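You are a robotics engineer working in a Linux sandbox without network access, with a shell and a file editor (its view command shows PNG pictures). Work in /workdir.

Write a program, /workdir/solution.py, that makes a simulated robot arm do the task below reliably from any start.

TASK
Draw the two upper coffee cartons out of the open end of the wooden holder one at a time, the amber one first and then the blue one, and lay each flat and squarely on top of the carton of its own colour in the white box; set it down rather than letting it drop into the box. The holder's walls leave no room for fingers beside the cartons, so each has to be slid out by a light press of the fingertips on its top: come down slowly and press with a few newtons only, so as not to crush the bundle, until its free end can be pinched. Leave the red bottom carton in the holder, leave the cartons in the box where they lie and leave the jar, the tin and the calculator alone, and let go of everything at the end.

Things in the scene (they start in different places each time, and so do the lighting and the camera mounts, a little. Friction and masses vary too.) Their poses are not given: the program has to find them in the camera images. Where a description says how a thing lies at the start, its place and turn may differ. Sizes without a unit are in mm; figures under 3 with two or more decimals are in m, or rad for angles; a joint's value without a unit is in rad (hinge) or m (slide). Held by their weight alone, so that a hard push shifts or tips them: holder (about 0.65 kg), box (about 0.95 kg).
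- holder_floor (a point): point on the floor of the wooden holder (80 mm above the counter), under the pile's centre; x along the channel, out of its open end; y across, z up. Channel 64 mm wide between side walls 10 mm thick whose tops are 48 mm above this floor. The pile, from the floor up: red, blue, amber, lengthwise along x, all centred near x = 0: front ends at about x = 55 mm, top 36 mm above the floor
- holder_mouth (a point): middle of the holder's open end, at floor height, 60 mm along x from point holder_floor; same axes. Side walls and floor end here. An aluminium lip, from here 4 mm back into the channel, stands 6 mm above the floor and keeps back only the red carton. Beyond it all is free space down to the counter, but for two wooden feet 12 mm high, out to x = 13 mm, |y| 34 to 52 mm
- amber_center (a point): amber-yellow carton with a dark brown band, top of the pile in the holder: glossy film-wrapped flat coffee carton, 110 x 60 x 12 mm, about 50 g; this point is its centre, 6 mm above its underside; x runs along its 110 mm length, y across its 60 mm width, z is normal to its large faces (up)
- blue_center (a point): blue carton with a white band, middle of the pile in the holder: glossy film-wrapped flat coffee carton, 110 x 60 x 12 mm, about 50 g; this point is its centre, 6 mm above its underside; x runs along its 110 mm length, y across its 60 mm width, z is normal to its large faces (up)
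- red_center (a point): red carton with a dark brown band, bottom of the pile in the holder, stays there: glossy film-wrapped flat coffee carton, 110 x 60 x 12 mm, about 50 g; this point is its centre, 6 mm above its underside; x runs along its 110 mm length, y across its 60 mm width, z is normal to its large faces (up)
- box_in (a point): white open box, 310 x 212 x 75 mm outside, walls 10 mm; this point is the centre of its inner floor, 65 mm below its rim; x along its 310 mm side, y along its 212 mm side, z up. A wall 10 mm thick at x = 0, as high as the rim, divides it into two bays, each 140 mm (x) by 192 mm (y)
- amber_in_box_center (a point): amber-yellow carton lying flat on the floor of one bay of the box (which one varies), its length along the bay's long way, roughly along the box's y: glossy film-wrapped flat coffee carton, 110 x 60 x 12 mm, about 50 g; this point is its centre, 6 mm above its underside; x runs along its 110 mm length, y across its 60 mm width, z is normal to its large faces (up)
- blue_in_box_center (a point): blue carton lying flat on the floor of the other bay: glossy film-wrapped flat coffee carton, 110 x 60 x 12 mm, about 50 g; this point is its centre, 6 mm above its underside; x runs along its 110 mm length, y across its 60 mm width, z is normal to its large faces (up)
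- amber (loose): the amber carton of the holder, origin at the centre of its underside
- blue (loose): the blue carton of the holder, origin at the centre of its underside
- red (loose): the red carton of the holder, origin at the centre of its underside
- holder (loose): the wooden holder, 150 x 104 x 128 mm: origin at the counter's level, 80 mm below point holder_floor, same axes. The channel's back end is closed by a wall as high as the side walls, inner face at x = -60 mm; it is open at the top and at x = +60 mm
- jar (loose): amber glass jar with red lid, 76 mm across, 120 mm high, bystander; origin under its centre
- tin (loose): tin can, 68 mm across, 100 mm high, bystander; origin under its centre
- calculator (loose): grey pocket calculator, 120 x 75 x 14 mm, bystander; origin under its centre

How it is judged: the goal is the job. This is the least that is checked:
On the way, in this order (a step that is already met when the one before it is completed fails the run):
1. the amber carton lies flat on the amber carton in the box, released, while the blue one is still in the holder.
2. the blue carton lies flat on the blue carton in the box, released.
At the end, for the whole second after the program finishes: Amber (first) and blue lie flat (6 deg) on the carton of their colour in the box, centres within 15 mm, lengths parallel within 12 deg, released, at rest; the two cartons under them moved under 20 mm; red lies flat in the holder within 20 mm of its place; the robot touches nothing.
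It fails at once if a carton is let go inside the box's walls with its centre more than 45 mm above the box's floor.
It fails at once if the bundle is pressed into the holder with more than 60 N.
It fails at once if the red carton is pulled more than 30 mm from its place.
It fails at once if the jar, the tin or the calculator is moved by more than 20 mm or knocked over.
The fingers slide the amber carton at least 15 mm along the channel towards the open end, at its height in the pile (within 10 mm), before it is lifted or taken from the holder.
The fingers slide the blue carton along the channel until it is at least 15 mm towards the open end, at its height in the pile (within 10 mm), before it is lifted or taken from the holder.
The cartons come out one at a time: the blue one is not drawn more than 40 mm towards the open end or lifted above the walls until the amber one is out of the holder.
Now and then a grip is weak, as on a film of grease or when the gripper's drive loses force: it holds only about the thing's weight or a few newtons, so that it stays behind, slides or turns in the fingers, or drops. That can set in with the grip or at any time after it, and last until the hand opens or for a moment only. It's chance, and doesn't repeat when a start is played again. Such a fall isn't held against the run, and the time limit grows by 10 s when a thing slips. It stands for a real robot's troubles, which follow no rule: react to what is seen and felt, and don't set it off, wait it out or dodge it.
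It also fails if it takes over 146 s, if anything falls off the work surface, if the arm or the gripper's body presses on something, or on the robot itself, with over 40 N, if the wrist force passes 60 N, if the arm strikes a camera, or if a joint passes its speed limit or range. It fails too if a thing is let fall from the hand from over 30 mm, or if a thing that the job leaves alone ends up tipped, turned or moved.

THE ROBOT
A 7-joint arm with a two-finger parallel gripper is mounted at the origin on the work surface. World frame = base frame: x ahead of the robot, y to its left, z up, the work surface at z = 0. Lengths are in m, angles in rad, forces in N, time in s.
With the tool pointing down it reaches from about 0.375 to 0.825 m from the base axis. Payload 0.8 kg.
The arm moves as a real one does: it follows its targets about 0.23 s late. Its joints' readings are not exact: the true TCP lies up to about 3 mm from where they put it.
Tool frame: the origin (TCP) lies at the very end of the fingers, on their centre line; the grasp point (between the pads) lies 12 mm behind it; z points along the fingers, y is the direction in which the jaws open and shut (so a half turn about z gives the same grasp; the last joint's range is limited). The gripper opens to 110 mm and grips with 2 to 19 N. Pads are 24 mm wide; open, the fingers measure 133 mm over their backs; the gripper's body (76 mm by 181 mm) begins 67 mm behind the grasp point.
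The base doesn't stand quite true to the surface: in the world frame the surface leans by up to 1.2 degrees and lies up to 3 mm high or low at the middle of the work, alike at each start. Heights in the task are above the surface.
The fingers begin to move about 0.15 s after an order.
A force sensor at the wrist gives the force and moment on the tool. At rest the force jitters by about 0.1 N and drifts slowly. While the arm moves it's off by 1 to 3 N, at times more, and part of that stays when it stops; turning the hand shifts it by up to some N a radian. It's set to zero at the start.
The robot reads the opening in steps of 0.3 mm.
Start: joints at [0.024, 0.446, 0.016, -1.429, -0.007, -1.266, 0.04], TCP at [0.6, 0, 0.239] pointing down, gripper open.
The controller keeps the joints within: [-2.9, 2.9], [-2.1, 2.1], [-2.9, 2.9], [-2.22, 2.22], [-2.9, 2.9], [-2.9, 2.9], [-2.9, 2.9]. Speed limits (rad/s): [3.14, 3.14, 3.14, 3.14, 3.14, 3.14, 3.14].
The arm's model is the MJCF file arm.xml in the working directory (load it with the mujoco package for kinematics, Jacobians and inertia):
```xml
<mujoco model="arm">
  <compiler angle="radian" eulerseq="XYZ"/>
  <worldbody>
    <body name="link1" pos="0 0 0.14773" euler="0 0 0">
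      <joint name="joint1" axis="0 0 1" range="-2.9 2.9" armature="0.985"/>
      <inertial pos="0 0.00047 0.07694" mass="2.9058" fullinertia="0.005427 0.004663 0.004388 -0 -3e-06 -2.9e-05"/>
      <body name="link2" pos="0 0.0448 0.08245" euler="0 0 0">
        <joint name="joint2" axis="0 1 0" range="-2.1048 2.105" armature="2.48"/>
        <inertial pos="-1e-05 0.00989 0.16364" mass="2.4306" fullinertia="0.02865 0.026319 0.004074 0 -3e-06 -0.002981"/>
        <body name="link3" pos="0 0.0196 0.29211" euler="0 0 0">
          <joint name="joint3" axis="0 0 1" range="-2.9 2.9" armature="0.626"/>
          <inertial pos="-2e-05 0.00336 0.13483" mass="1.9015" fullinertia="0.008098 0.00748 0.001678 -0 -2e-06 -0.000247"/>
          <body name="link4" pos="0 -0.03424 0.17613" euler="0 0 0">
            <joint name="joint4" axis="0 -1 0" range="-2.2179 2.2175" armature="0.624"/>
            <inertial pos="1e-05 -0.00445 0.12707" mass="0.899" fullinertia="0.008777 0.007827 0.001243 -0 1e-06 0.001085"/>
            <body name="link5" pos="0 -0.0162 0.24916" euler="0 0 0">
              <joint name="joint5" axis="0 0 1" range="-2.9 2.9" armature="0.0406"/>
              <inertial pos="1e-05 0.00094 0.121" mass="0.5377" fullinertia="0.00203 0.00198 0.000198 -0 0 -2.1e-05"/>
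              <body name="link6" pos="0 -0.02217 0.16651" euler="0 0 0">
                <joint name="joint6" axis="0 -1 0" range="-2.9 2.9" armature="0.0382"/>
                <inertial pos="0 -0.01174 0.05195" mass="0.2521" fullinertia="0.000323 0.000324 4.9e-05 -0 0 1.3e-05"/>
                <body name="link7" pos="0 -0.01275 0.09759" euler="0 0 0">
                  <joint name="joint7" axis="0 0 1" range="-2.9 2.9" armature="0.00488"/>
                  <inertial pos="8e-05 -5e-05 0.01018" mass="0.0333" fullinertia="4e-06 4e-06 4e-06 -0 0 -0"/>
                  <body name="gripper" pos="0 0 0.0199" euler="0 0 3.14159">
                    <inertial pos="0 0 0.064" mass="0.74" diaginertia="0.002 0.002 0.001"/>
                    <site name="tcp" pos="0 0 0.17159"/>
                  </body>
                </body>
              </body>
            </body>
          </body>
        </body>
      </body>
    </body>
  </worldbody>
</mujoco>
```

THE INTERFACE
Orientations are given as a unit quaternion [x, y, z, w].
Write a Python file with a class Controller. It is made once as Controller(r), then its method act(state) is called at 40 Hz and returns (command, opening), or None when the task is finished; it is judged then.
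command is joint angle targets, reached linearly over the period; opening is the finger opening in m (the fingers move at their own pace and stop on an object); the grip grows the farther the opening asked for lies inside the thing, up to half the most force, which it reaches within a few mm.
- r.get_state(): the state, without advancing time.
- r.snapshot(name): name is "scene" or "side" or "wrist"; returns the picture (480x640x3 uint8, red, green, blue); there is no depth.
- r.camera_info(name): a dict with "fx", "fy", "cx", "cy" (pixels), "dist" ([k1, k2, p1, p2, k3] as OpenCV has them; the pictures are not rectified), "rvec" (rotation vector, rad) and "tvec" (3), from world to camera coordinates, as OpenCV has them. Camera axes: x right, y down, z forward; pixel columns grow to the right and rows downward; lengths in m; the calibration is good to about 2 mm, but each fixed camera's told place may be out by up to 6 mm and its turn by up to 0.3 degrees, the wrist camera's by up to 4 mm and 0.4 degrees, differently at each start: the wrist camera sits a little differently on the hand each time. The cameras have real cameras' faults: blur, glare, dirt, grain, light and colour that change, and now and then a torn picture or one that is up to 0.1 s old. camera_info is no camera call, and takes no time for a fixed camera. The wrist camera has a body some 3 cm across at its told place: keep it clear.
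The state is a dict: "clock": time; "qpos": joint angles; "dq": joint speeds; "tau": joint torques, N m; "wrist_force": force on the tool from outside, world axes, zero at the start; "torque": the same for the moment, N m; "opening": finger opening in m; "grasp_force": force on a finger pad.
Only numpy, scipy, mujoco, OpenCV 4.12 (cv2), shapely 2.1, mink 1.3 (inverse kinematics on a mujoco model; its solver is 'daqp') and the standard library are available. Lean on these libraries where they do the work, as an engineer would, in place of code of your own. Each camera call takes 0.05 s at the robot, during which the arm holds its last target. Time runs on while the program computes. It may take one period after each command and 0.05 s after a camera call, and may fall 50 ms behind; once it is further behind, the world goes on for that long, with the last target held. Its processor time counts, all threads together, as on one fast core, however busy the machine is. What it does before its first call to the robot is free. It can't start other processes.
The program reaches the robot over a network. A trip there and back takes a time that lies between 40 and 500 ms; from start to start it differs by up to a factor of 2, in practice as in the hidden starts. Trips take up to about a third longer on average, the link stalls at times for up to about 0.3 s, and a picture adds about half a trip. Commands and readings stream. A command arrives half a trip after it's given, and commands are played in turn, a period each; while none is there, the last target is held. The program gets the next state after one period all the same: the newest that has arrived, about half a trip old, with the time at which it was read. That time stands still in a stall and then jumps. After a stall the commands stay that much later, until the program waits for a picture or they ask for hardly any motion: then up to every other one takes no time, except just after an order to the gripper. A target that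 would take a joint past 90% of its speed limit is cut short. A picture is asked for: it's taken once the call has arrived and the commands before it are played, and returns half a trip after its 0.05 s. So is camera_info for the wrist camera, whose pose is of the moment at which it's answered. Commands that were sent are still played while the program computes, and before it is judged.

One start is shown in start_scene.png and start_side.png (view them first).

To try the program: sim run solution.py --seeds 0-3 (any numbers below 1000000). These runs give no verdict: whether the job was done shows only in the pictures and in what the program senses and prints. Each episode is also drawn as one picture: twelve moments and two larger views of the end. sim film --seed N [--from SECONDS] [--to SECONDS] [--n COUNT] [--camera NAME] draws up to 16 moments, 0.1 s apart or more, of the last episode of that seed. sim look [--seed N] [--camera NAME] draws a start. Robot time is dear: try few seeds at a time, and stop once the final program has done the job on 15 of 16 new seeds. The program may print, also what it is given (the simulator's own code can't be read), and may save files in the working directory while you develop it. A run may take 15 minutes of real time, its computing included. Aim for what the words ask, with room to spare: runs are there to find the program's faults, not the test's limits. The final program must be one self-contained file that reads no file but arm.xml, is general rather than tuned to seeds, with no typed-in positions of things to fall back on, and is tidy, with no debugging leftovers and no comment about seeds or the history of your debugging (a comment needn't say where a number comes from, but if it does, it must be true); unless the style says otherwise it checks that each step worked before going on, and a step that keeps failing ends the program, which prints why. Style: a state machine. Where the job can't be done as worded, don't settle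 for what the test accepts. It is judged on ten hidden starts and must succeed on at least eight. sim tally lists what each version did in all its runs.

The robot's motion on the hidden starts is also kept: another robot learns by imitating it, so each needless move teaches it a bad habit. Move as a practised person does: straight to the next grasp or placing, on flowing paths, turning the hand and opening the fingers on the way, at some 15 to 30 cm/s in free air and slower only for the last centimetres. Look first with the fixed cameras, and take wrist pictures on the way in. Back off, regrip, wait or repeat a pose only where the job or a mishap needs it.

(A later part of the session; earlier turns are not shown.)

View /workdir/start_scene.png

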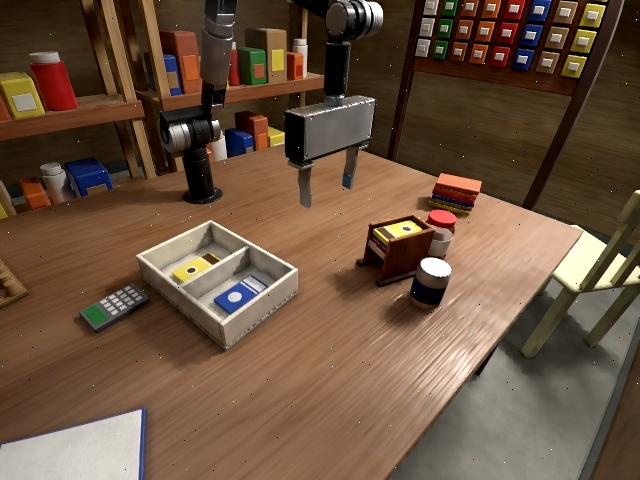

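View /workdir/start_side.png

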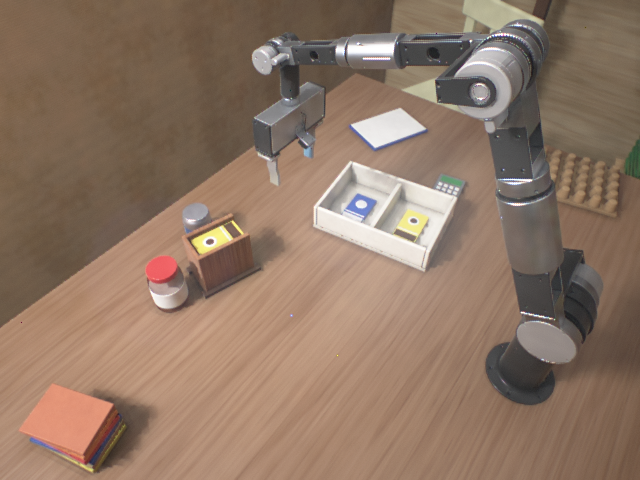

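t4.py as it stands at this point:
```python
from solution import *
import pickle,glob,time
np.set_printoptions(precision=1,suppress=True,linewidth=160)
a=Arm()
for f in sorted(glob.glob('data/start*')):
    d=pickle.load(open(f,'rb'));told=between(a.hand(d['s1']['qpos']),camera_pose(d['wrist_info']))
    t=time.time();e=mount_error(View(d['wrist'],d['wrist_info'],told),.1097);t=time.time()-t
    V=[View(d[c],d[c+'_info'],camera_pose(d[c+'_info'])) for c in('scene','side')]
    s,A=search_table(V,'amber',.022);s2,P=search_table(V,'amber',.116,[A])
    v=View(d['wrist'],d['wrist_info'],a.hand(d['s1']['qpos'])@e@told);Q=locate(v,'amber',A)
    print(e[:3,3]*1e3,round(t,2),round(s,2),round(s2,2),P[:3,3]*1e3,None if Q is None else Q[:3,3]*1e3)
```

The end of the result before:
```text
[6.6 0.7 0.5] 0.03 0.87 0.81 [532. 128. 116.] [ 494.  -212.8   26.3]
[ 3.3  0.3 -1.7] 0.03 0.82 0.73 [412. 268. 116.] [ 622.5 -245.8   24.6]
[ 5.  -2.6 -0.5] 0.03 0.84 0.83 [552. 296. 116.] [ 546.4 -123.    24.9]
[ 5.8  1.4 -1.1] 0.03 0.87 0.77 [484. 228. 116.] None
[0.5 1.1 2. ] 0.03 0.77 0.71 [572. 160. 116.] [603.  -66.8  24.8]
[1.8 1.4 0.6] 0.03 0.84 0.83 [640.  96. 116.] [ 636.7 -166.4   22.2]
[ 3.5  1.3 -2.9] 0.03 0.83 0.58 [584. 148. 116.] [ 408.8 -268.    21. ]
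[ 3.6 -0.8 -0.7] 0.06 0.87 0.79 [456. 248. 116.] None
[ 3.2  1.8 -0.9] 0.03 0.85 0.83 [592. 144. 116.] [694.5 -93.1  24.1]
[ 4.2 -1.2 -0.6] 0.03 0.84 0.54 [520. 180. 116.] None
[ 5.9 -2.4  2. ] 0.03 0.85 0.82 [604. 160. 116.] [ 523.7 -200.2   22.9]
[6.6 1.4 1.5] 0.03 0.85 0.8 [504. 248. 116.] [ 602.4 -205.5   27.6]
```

```bash
cd /workdir; sed -i 's/(0\.0103,/(0.0071X,/g; s/(-0\.0071,/(-0.0103,/g; s/0\.0071X/0.0071/g' solution.py; grep -n "0.0071" solution.py; python t4.py | cut -c1-20; python mkdev.py; time sim run dev.py --seeds 0-3
```

```text
194:        lines = [((0.0071, back, 0.0023), (0.0071, back, 0.0226)), ((0.0071, back, 0.0226), (-0.0103, back, 0.0226)),
195:                 ((-0.0103, face, 0.0226), (-0.0103, face, 0.0023)), ((-0.0103, face, 0.0023), (0.0071, face, 0.0023))]
[3.4 0.7 0.5] 0.03 0
[ 0.   0.3 -1.7] 0.0
[ 1.8 -2.6 -0.5] 0.0
[ 2.6  1.4 -1.1] 0.0
[-2.7  1.1  2.1] 0.0
[-0.5  0.6  2.4] 0.0
[ 0.4  1.3 -2.9] 0.0
[ 0.4 -0.8 -0.8] 0.0
[ 0.   1.8 -0.9] 0.0
[ 1.  -1.2 -0.5] 0.0
[ 2.7 -2.4  2.1] 0.0
[3.4 1.4 1.5] 0.03 0
seed 0: ran (44.68 s, 0.43 s of it while the program computed)
  peaks (forces smoothed over 0.04 s; joint_speed as a share of its limit): {'wrist_N': 14.56, 'joint_speed': 0.77}
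  printed:
    id 16913477_92
    held 0.75 [-1.600e+00 -4.000e-01  9.000e-01  4.000e-01  1.086e+02 -1.000e-01]
    set True -0.0007528770438039144
    stack [-1.6000e+00 -1.7000e+00  1.3900e+01 -3.1379e+03  0.0000e+00  0.0000e+00]
    held 0.7875 [  1.1  -1.2   0.7   2.5 -52.3   0.9]
    set True 0.0012368549060811224
    stack [-9.0000e-01 -1.4000e+00  1.6800e+01 -3.1339e+03  0.0000e+00 -0.0000e+00]
    Both cartons are stacked in the box.
    survey@0.0 approach@1.9 press@5.8 slide@9.3 pinch@12.4 carry@14.1 aim@16.2 set_down@17.2 release@20.4 approach@22.5 press@25.8 slide@30.4 pinch@33.5 carry@35.3 aim@37.6 set_down@38.6 release@41.1
seed 1: ran (44.56 s, 0.51 s of it while the program computed)
  peaks (forces smoothed over 0.04 s; joint_speed as a share of its limit): {'wrist_N': 13.99, 'joint_speed': 0.66}
  printed:
    id 16913447_9
    held 0.75 [ 0.3 -0.1  2.   0.5 43.7  0.2]
    set True 0.0015081987749572118
    stack [-5.0000e-01 -1.7000e+00  1.5400e+01 -3.1395e+03  0.0000e+00 -0.0000e+00]
    held 0.7125 [ 0.  -0.3  1.5  0.1 45.1 -0.1]
    set True 0.0017138941272409336
    stack [-5.0000e-01 -1.2000e+00  1.5400e+01 -3.1386e+03  0.0000e+00 -0.0000e+00]
    Both cartons are stacked in the box.
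    survey@0.0 approach@2.0 press@5.6 slide@9.7 pinch@12.9 carry@14.6 aim@16.7 set_down@17.8 release@20.3 approach@22.5 press@26.0 slide@30.1 pinch@33.2 carry@35.1 aim@37.3 set_down@38.5 release@40.9
seed 2: ran (36.8 s, 0.36 s of it while the program computed)
  peaks (forces smoothed over 0.04 s; joint_speed as a share of its limit): {'wrist_N': 14.15, 'joint_speed': 0.72}
  printed:
    id 16913491_58
    held 0.725 [ 0.4  0.1  1.9 -1.4 26.9 -0.8]
    set True 0.001714907490010499
    stack [-1.1000e+00 -1.3000e+00  1.6300e+01 -3.1406e+03  0.0000e+00 -0.0000e+00]
    held 0.675 [ 0.2 -0.1  1.3 -0.5 28.  -0.4]
    set True 0.0005467461815723065
    stack [-6.0000e-01 -6.0000e-01  1.3600e+01  3.1372e+03  0.0000e+00 -0.0000e+00]
    Both cartons are stacked in the box.
    survey@0.0 approach@1.2 press@4.5 slide@7.1 pinch@9.9 carry@11.4 aim@13.4 set_down@14.2 release@16.2 approach@18.1 press@20.8 slide@23.6 pinch@26.5 carry@28.1 aim@30.4 set_down@31.2 release@33.6
seed 3: ran (40.74 s, 0.8 s of it while the program computed)
  peaks (forces smoothed over 0.04 s; joint_speed as a share of its limit): {'wrist_N': 15.75, 'joint_speed': 0.66}
  printed:
    id 16913410_11
    held 0.7 [ 1.  -0.4  2.4  0.1 19.3  0.1]
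    set True 0.0016247687507108428
    stack [-1.0000e+00 -9.0000e-01  1.6000e+01 -3.1405e+03 -0.0000e+00 -0.0000e+00]
    held 0.775 [ 0.6 -0.5  1.5 -0.3 20.1 -0.1]
    set True 0.001219631713312179
    stack [-1.5000e+00 -1.3000e+00  1.5300e+01  3.1408e+03  0.0000e+00 -0.0000e+00]
    Both cartons are stacked in the box.
    survey@0.0 approach@1.5 press@4.8 slide@8.4 pinch@11.3 carry@12.9 aim@15.5 set_down@16.4 release@18.6 approach@20.4 press@24.2 slide@27.2 pinch@30.2 carry@31.8 aim@34.2 set_down@35.1 release@37.4
seed 0 drawn, picture: /workdir/pics/film_18_0.png
seed 1 drawn, picture: /workdir/pics/film_18_1.png
seed 2 drawn, picture: /workdir/pics/film_18_2.png
seed 3 drawn, picture: /workdir/pics/film_18_3.png
4 run

real	0m39.868s
user	0m0.022s
sys	0m0.009s
```

```bash
cd /workdir; cat > an.py <<'E'
import pickle,glob,numpy as np,cv2,sys,itertools
np.set_printoptions(precision=1,suppress=True,linewidth=220)
I=[]
for id in sys.argv[1:]:
    L,P=pickle.load(open(glob.glob(f'data/run_{id}*')[0],'rb'));print(id)
    for (c,t),g in itertools.groupby(L,lambda l:(l['colour'],l['tag'])):
        g=list(g);F=np.array([l['wrist_force'] for l in g]);G=np.array([l['grasp_force'] for l in g])
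        if t=='press': print(c,'contact-vision',round((g[-1]['hand'][2,3]-g[0]['cmd'][2])*1e3+45+(12 if c=='blue' else 0),1))
        if t=='slide': print(c,t,2*G[::5][:22])
        if t in('carry',): print(c,t,'Fz',(F-F[0])[::4,2],'\n  z',np.array([l['hand'][2,3]*1e3 for l in g])[::4],'\n  Fxy',np.linalg.norm((F-F[0])[::4,:2],axis=1))
        if t=='pinch': print(c,t,F[-1]-F[-20])
        if t=='set_down': F0=F[-15];print(c,t,(F-F0)[-45::2,2])
        if t=='release': print(c,t,(F-F0)[::3,2])
E
python an.py 16913477 16913447 16913491 16913410; cat > sh.py <<'E'
import pickle,glob,numpy as np,cv2,sys
I=[]
for id in sys.argv[2:]:
    L,P=pickle.load(open(glob.glob(f'data/run_{id}*')[0],'rb'))
    for p in eval('P['+sys.argv[1]+']'):
        im=p['im'][:,:,::-1].copy();cv2.putText(im,f"{id} {p['tag']} {p['st']['clock']:.1f}",(5,20),0,.6,(0,255,0),2);I.append(im)
n=4 if len(I)>9 else 3
I+=[I[0]*0]*(-len(I)%n)
m=np.vstack([np.hstack(I[k:k+n]) for k in range(0,len(I),n)])
cv2.imwrite('m.png',cv2.resize(m,None,fx=.75,fy=.75,interpolation=cv2.INTER_AREA) if n==4 else m)
E
python sh.py 3: 16913477 16913410
```

View /workdir/m.png

```text
16913477
amber contact-vision -0.1
amber slide [ 0.5  1.3  2.5  4.   5.7  6.  10.3 13.4 10.9 11.  11.2 11.4 11.6 11.7 11.6  5.6  0.   0.   0.   0. ]
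amber pinch [-0.2  0.7  0.6]
amber carry Fz [ 0.   0.3  0.5  0.5  0.9  1.1  1.   3.3  2.9  0.9 -0.7 -0.7 -1.3 -1.2 -1.2 -0.5 -0.9 -0.9 -1.2 -1.5 -0.6] 
  z [106.1 106.1 106.1 106.  106.  106.  106.  105.7 105.  105.1 105.6 107.3 109.7 113.3 120.7 129.5 135.6 138.5 139.8 140.1 140.1] 
  Fxy [0.  0.2 0.4 0.5 0.4 0.5 0.6 1.2 1.  0.6 0.3 0.4 0.3 1.  0.5 0.5 0.9 0.8 1.3 1.8 1.7]
amber set_down [-0.3 -0.4 -0.2 -0.1  0.1  0.1 -0.2 -0.  -0.1  0.2  0.1  0.1  0.1  0.3 -0.   0.   0.2  0.1  0.2 -0.   0.1  0.2  0.4]
amber release [ 1.   2.3  3.6  5.   6.6  6.9  7.   6.6  7.1  0.4  0.6  0.7  0.1 -0.2 -0.9 -0.6 -0.1]
blue release [-0.2  0.1]
blue contact-vision 0.1
blue slide [ 1.2  2.3  3.4  5.1  6.   6.2  9.3 14.  11.2 11.2 11.5 11.8 12.  12.1 12.2  7.6  0.   0.   0.   0. ]
blue pinch [-0.3  0.3 -0. ]
blue carry Fz [ 0.   0.3  0.1  0.2  0.1  0.2  0.2  0.6  0.2 -0.8 -0.9 -1.1 -1.  -1.3 -1.7 -0.8 -0.7 -0.8 -0.7 -0.6 -0.2 -0.  -1.6 -1.6] 
  z [ 94.   94.   94.   93.9  93.9  93.9  93.9  93.3  91.9  92.4  94.   95.9  97.8 101.8 110.4 120.7 129.2 135.  139.  140.3 140.9 141.2 141.3 141.4] 
  Fxy [0.  0.1 0.3 0.1 0.1 0.1 0.2 0.6 1.2 0.8 0.6 1.1 0.2 0.4 0.5 0.6 0.8 0.9 0.5 0.9 0.8 2.  0.8 1.8]
blue set_down [-2.3 -2.1 -2.2 -2.2 -1.9 -1.6 -2.6 -1.9 -1.3 -0.3 -0.1 -0.1 -0.3 -0.1 -0.   0.  -0.3 -0.2 -0.2 -0.1  0.   0.   0.1]
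blue release [ 1.5  1.8  2.1  4.7  5.7  6.5  6.7  7.7  7.8 -1.5 -1.3 -1.2 -1.6 -2.2 -2.5 -1.2 -1.8]
16913447
amber contact-vision -1.5
amber slide [ 0.5  1.   1.8  2.9  4.1  5.4  7.3 11.6 12.6 11.8 12.  12.1 12.3 12.4 12.5 10.7  0.   0.   0.   0. ]
amber pinch [-0.4  0.2  0.2]
amber carry Fz [ 0.  -0.1 -0.1  0.1  0.1  1.5  1.5  1.3  4.6  3.4  0.4 -1.8 -2.  -1.7 -1.  -1.7 -1.2 -0.4 -1.  -1.9 -1.2] 
  z [104.8 104.8 104.8 104.8 104.8 104.7 104.7 104.7 104.5 103.5 103.4 104.  105.7 108.2 114.5 123.3 131.3 137.4 140.3 140.8 141.1] 
  Fxy [0.  0.2 0.2 0.1 0.3 0.5 0.5 0.5 1.3 1.9 0.5 1.  0.2 0.3 0.6 0.5 0.5 1.6 0.9 0.4 1. ]
amber set_down [ 0.1 -0.2  0.1 -0.1 -0.1 -0.4 -0.7 -0.5 -0.3 -0.  -0.2 -0.3 -0.2 -0.2 -0.4  0.  -0.2 -0.   0.   0.1  0.1 -0.1  0.8]
amber release [ 1.2  2.   3.3  4.4  6.   5.8  6.1  5.9  6.5  0.6  0.5  0.3  0.3 -0.   0.1 -0.3  0.7]
blue release [0.6 0.5]
blue contact-vision 0.0
blue slide [ 0.5  1.1  2.1  3.1  4.4  5.7  6.5 11.  12.4 12.2 12.3 12.5 12.7 12.8 12.8  9.1  0.   0.   0.   0. ]
blue pinch [ 0.1 -0.2 -0.1]
blue carry Fz [ 0.   0.1 -0.  -0.1  0.1  1.5  1.4  1.4  3.9  4.3 -0.1 -1.8 -0.7 -1.4 -0.9 -1.9 -0.6 -0.7 -1.7 -0.1 -1.3 -1.2 -0.7] 
  z [ 92.8  92.8  92.8  92.8  92.8  92.7  92.8  92.8  92.6  91.5  91.4  92.   93.8  96.4 103.3 112.4 124.  133.2 138.2 141.9 142.7 142.9 143. ] 
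  Fxy [0.  0.2 0.1 0.1 0.2 0.5 0.6 0.3 2.  1.5 0.7 1.3 0.2 0.8 0.8 0.3 0.6 0.4 1.  1.2 1.4 0.9 1.6]
blue set_down [ 0.2  0.6 -0.2 -0.4 -1.1 -0.4 -1.2 -0.5 -0.4 -0.  -0.5 -0.2  0.2 -0.   0.1  0.   0.1  0.1  0.   0.  -0.  -0.1  0.8]
blue release [ 1.1  1.6  2.4  3.4  4.1  5.4  5.9  5.8  5.9  0.6  0.4  0.8  0.7  0.1  0.1 -0.1  0.8]
16913491
amber contact-vision 0.6
amber slide [ 0.9  1.9  3.6  5.4  7.1 14.8 11.  10.7 10.9 11.  11.2 11.4 11.5 10.2  0.2  0.   0.   0.   0.   0. ]
amber pinch [ 0.2 -0.5  0. ]
amber carry Fz [ 0.   0.1  0.3  0.7  0.8  2.6  3.6  0.9 -1.5 -1.4 -1.4 -1.9 -2.2 -0.8 -1.3 -1.4 -1.8 -1.5 -2.  -1.3] 
  z [106.8 106.8 106.8 106.8 106.8 106.6 105.9 105.9 106.2 107.4 109.6 113.  119.1 127.4 132.2 136.3 139.2 139.9 140.3 140.4] 
  Fxy [0.  0.3 0.3 0.4 0.6 1.1 1.9 1.6 0.9 0.6 0.4 1.  0.7 0.3 1.  1.1 0.8 1.2 0.8 0.7]
amber set_down [ 0.6  0.1  0.5  0.8  0.8  0.5  0.   0.6 -0.6 -0.1 -0.5 -0.6 -0.3 -0.4 -0.2  0.   0.1  0.1  0.4  0.3  0.1  0.1  0.8]
amber release [ 1.7  3.5  5.2  7.   6.5  6.7  0.5  0.2  0.3  0.7 -0.7 -0.1  0.3 -0.1  0.7  0.8 -0.1]
blue release [-0.1  0.3]
blue contact-vision 0.0
blue slide [ 0.7  1.9  3.6  5.6  6.3 13.8 10.8 10.5 10.8 11.  11.1 11.3 11.5 10.7  2.6  0.   0.   0.   0.   0. ]
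blue pinch [0.1 0.2 0.3]
blue carry Fz [ 0.   0.9  1.2  1.5  1.6  3.5  4.7  2.4 -0.4 -0.6 -1.  -0.8  0.2 -0.3 -0.3 -0.  -0.3 -0.2 -1.5 -0.5 -0.9 -0.2 -0.6 -0.5] 
  z [ 94.8  94.8  94.8  94.8  94.7  94.6  93.9  94.   94.4  95.5  97.2 100.8 108.3 118.6 128.  134.7 139.2 140.6 141.2 141.6 141.8 141.9 141.9 141.8] 
  Fxy [0.  0.6 0.6 0.5 0.8 1.6 2.3 2.3 1.6 1.1 0.8 0.4 0.6 0.7 0.7 1.4 0.2 2.1 1.3 1.7 0.4 0.9 0.5 0.9]
blue set_down [-0.1 -0.1 -0.4 -1.  -0.5 -0.2 -0.3 -0.1 -0.2 -0.1  0.1  0.3  0.1 -0.2 -0.1  0.   0.   0.1 -0.1 -0.1 -0.1 -0.2  0.3]
blue release [ 1.3  1.8  2.9  4.1  5.2  6.8  1.3  0.8  0.3  0.4  0.1 -0.1 -0.9  0.2  0.4  0.4  0.9]
16913410
amber contact-vision 0.1
amber slide [ 0.4  2.   3.8  6.   6.4  8.8 15.3 12.2 12.7 12.9 13.2 13.4 13.6 13.   3.7  0.   0.   0.   0.   0. ]
amber pinch [ 0.1  0.1 -0.1]
amber carry Fz [ 0.   0.2  0.4  1.1  1.1  1.2  2.7  2.4  1.2 -0.4 -1.2 -1.9 -1.  -1.5 -1.2 -0.8 -1.1 -0.9 -1.5 -0.9 -0.9 -1.  -1.   0.6 -1.2 -1.1 -1.4] 
  z [106.3 106.3 106.3 106.3 106.3 106.2 106.2 105.7 105.6 105.9 107.  108.8 113.3 120.3 128.5 135.  139.  141.3 142.  142.2 142.3 142.4 142.5 142.6 142.6 142.6 142.5] 
  Fxy [0.  0.1 0.4 0.5 0.5 0.8 1.2 1.7 0.8 0.5 0.9 0.2 0.6 0.6 0.4 0.5 0.4 0.3 0.4 0.2 0.3 0.4 1.2 0.7 1.3 1.  0.5]
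amber set_down [-0.9 -0.6  0.   0.1 -0.2  0.1 -0.3 -0.1 -0.6 -0.5 -0.5 -0.4 -0.4 -0.2 -0.2  0.  -0.   0.1  0.2  0.1 -0.2 -0.2  0.6]
amber release [ 1.2  1.6  2.8  4.1  5.6  6.7  7.2  0.5  0.2  0.6  0.6 -0.6 -1.1 -0.5  0.4  0.7  1.2]
blue release [0.7 0.1]
blue contact-vision -0.0
blue slide [ 1.   2.4  4.2  6.3  6.6  9.3 12.9 13.3 13.6 13.8 14.1 14.4 14.5 14.1  3.3  0.   0.   0.   0.   0. ]
blue pinch [-0.1 -0.3  0.4]
blue carry Fz [ 0.   0.3  0.7  1.1  1.6  1.5  2.3  2.8  1.  -0.8 -0.9 -1.6 -1.7 -1.7 -1.1 -0.5 -1.  -0.2 -1.3 -1.8 -1.  -1.7 -1.5 -1.5] 
  z [ 94.3  94.3  94.3  94.2  94.2  94.2  94.2  93.6  93.5  93.9  95.   96.9 102.  110.9 123.1 132.6 136.7 139.2 140.4 140.5 141.6 142.3 142.4 142.4] 
  Fxy [0.  0.1 0.2 0.6 0.6 0.8 1.4 1.5 0.3 1.  0.7 0.5 0.6 0.8 0.8 0.5 0.2 0.5 0.4 1.2 0.5 0.6 0.5 0.9]
blue set_down [ 0.8  0.2 -0.6  0.   0.2 -0.4  0.3 -0.2 -0.5 -0.3 -0.2 -0.3 -0.   0.   0.1  0.  -0.   0.1 -0.1  0.1  0.3  0.4  0.3]
blue release [ 1.2  2.7  4.3  6.   6.2  6.7  7.3  0.1  0.6  0.6  0.5  0.2 -0.7  0.4  0.5  1.2  1.2]
```

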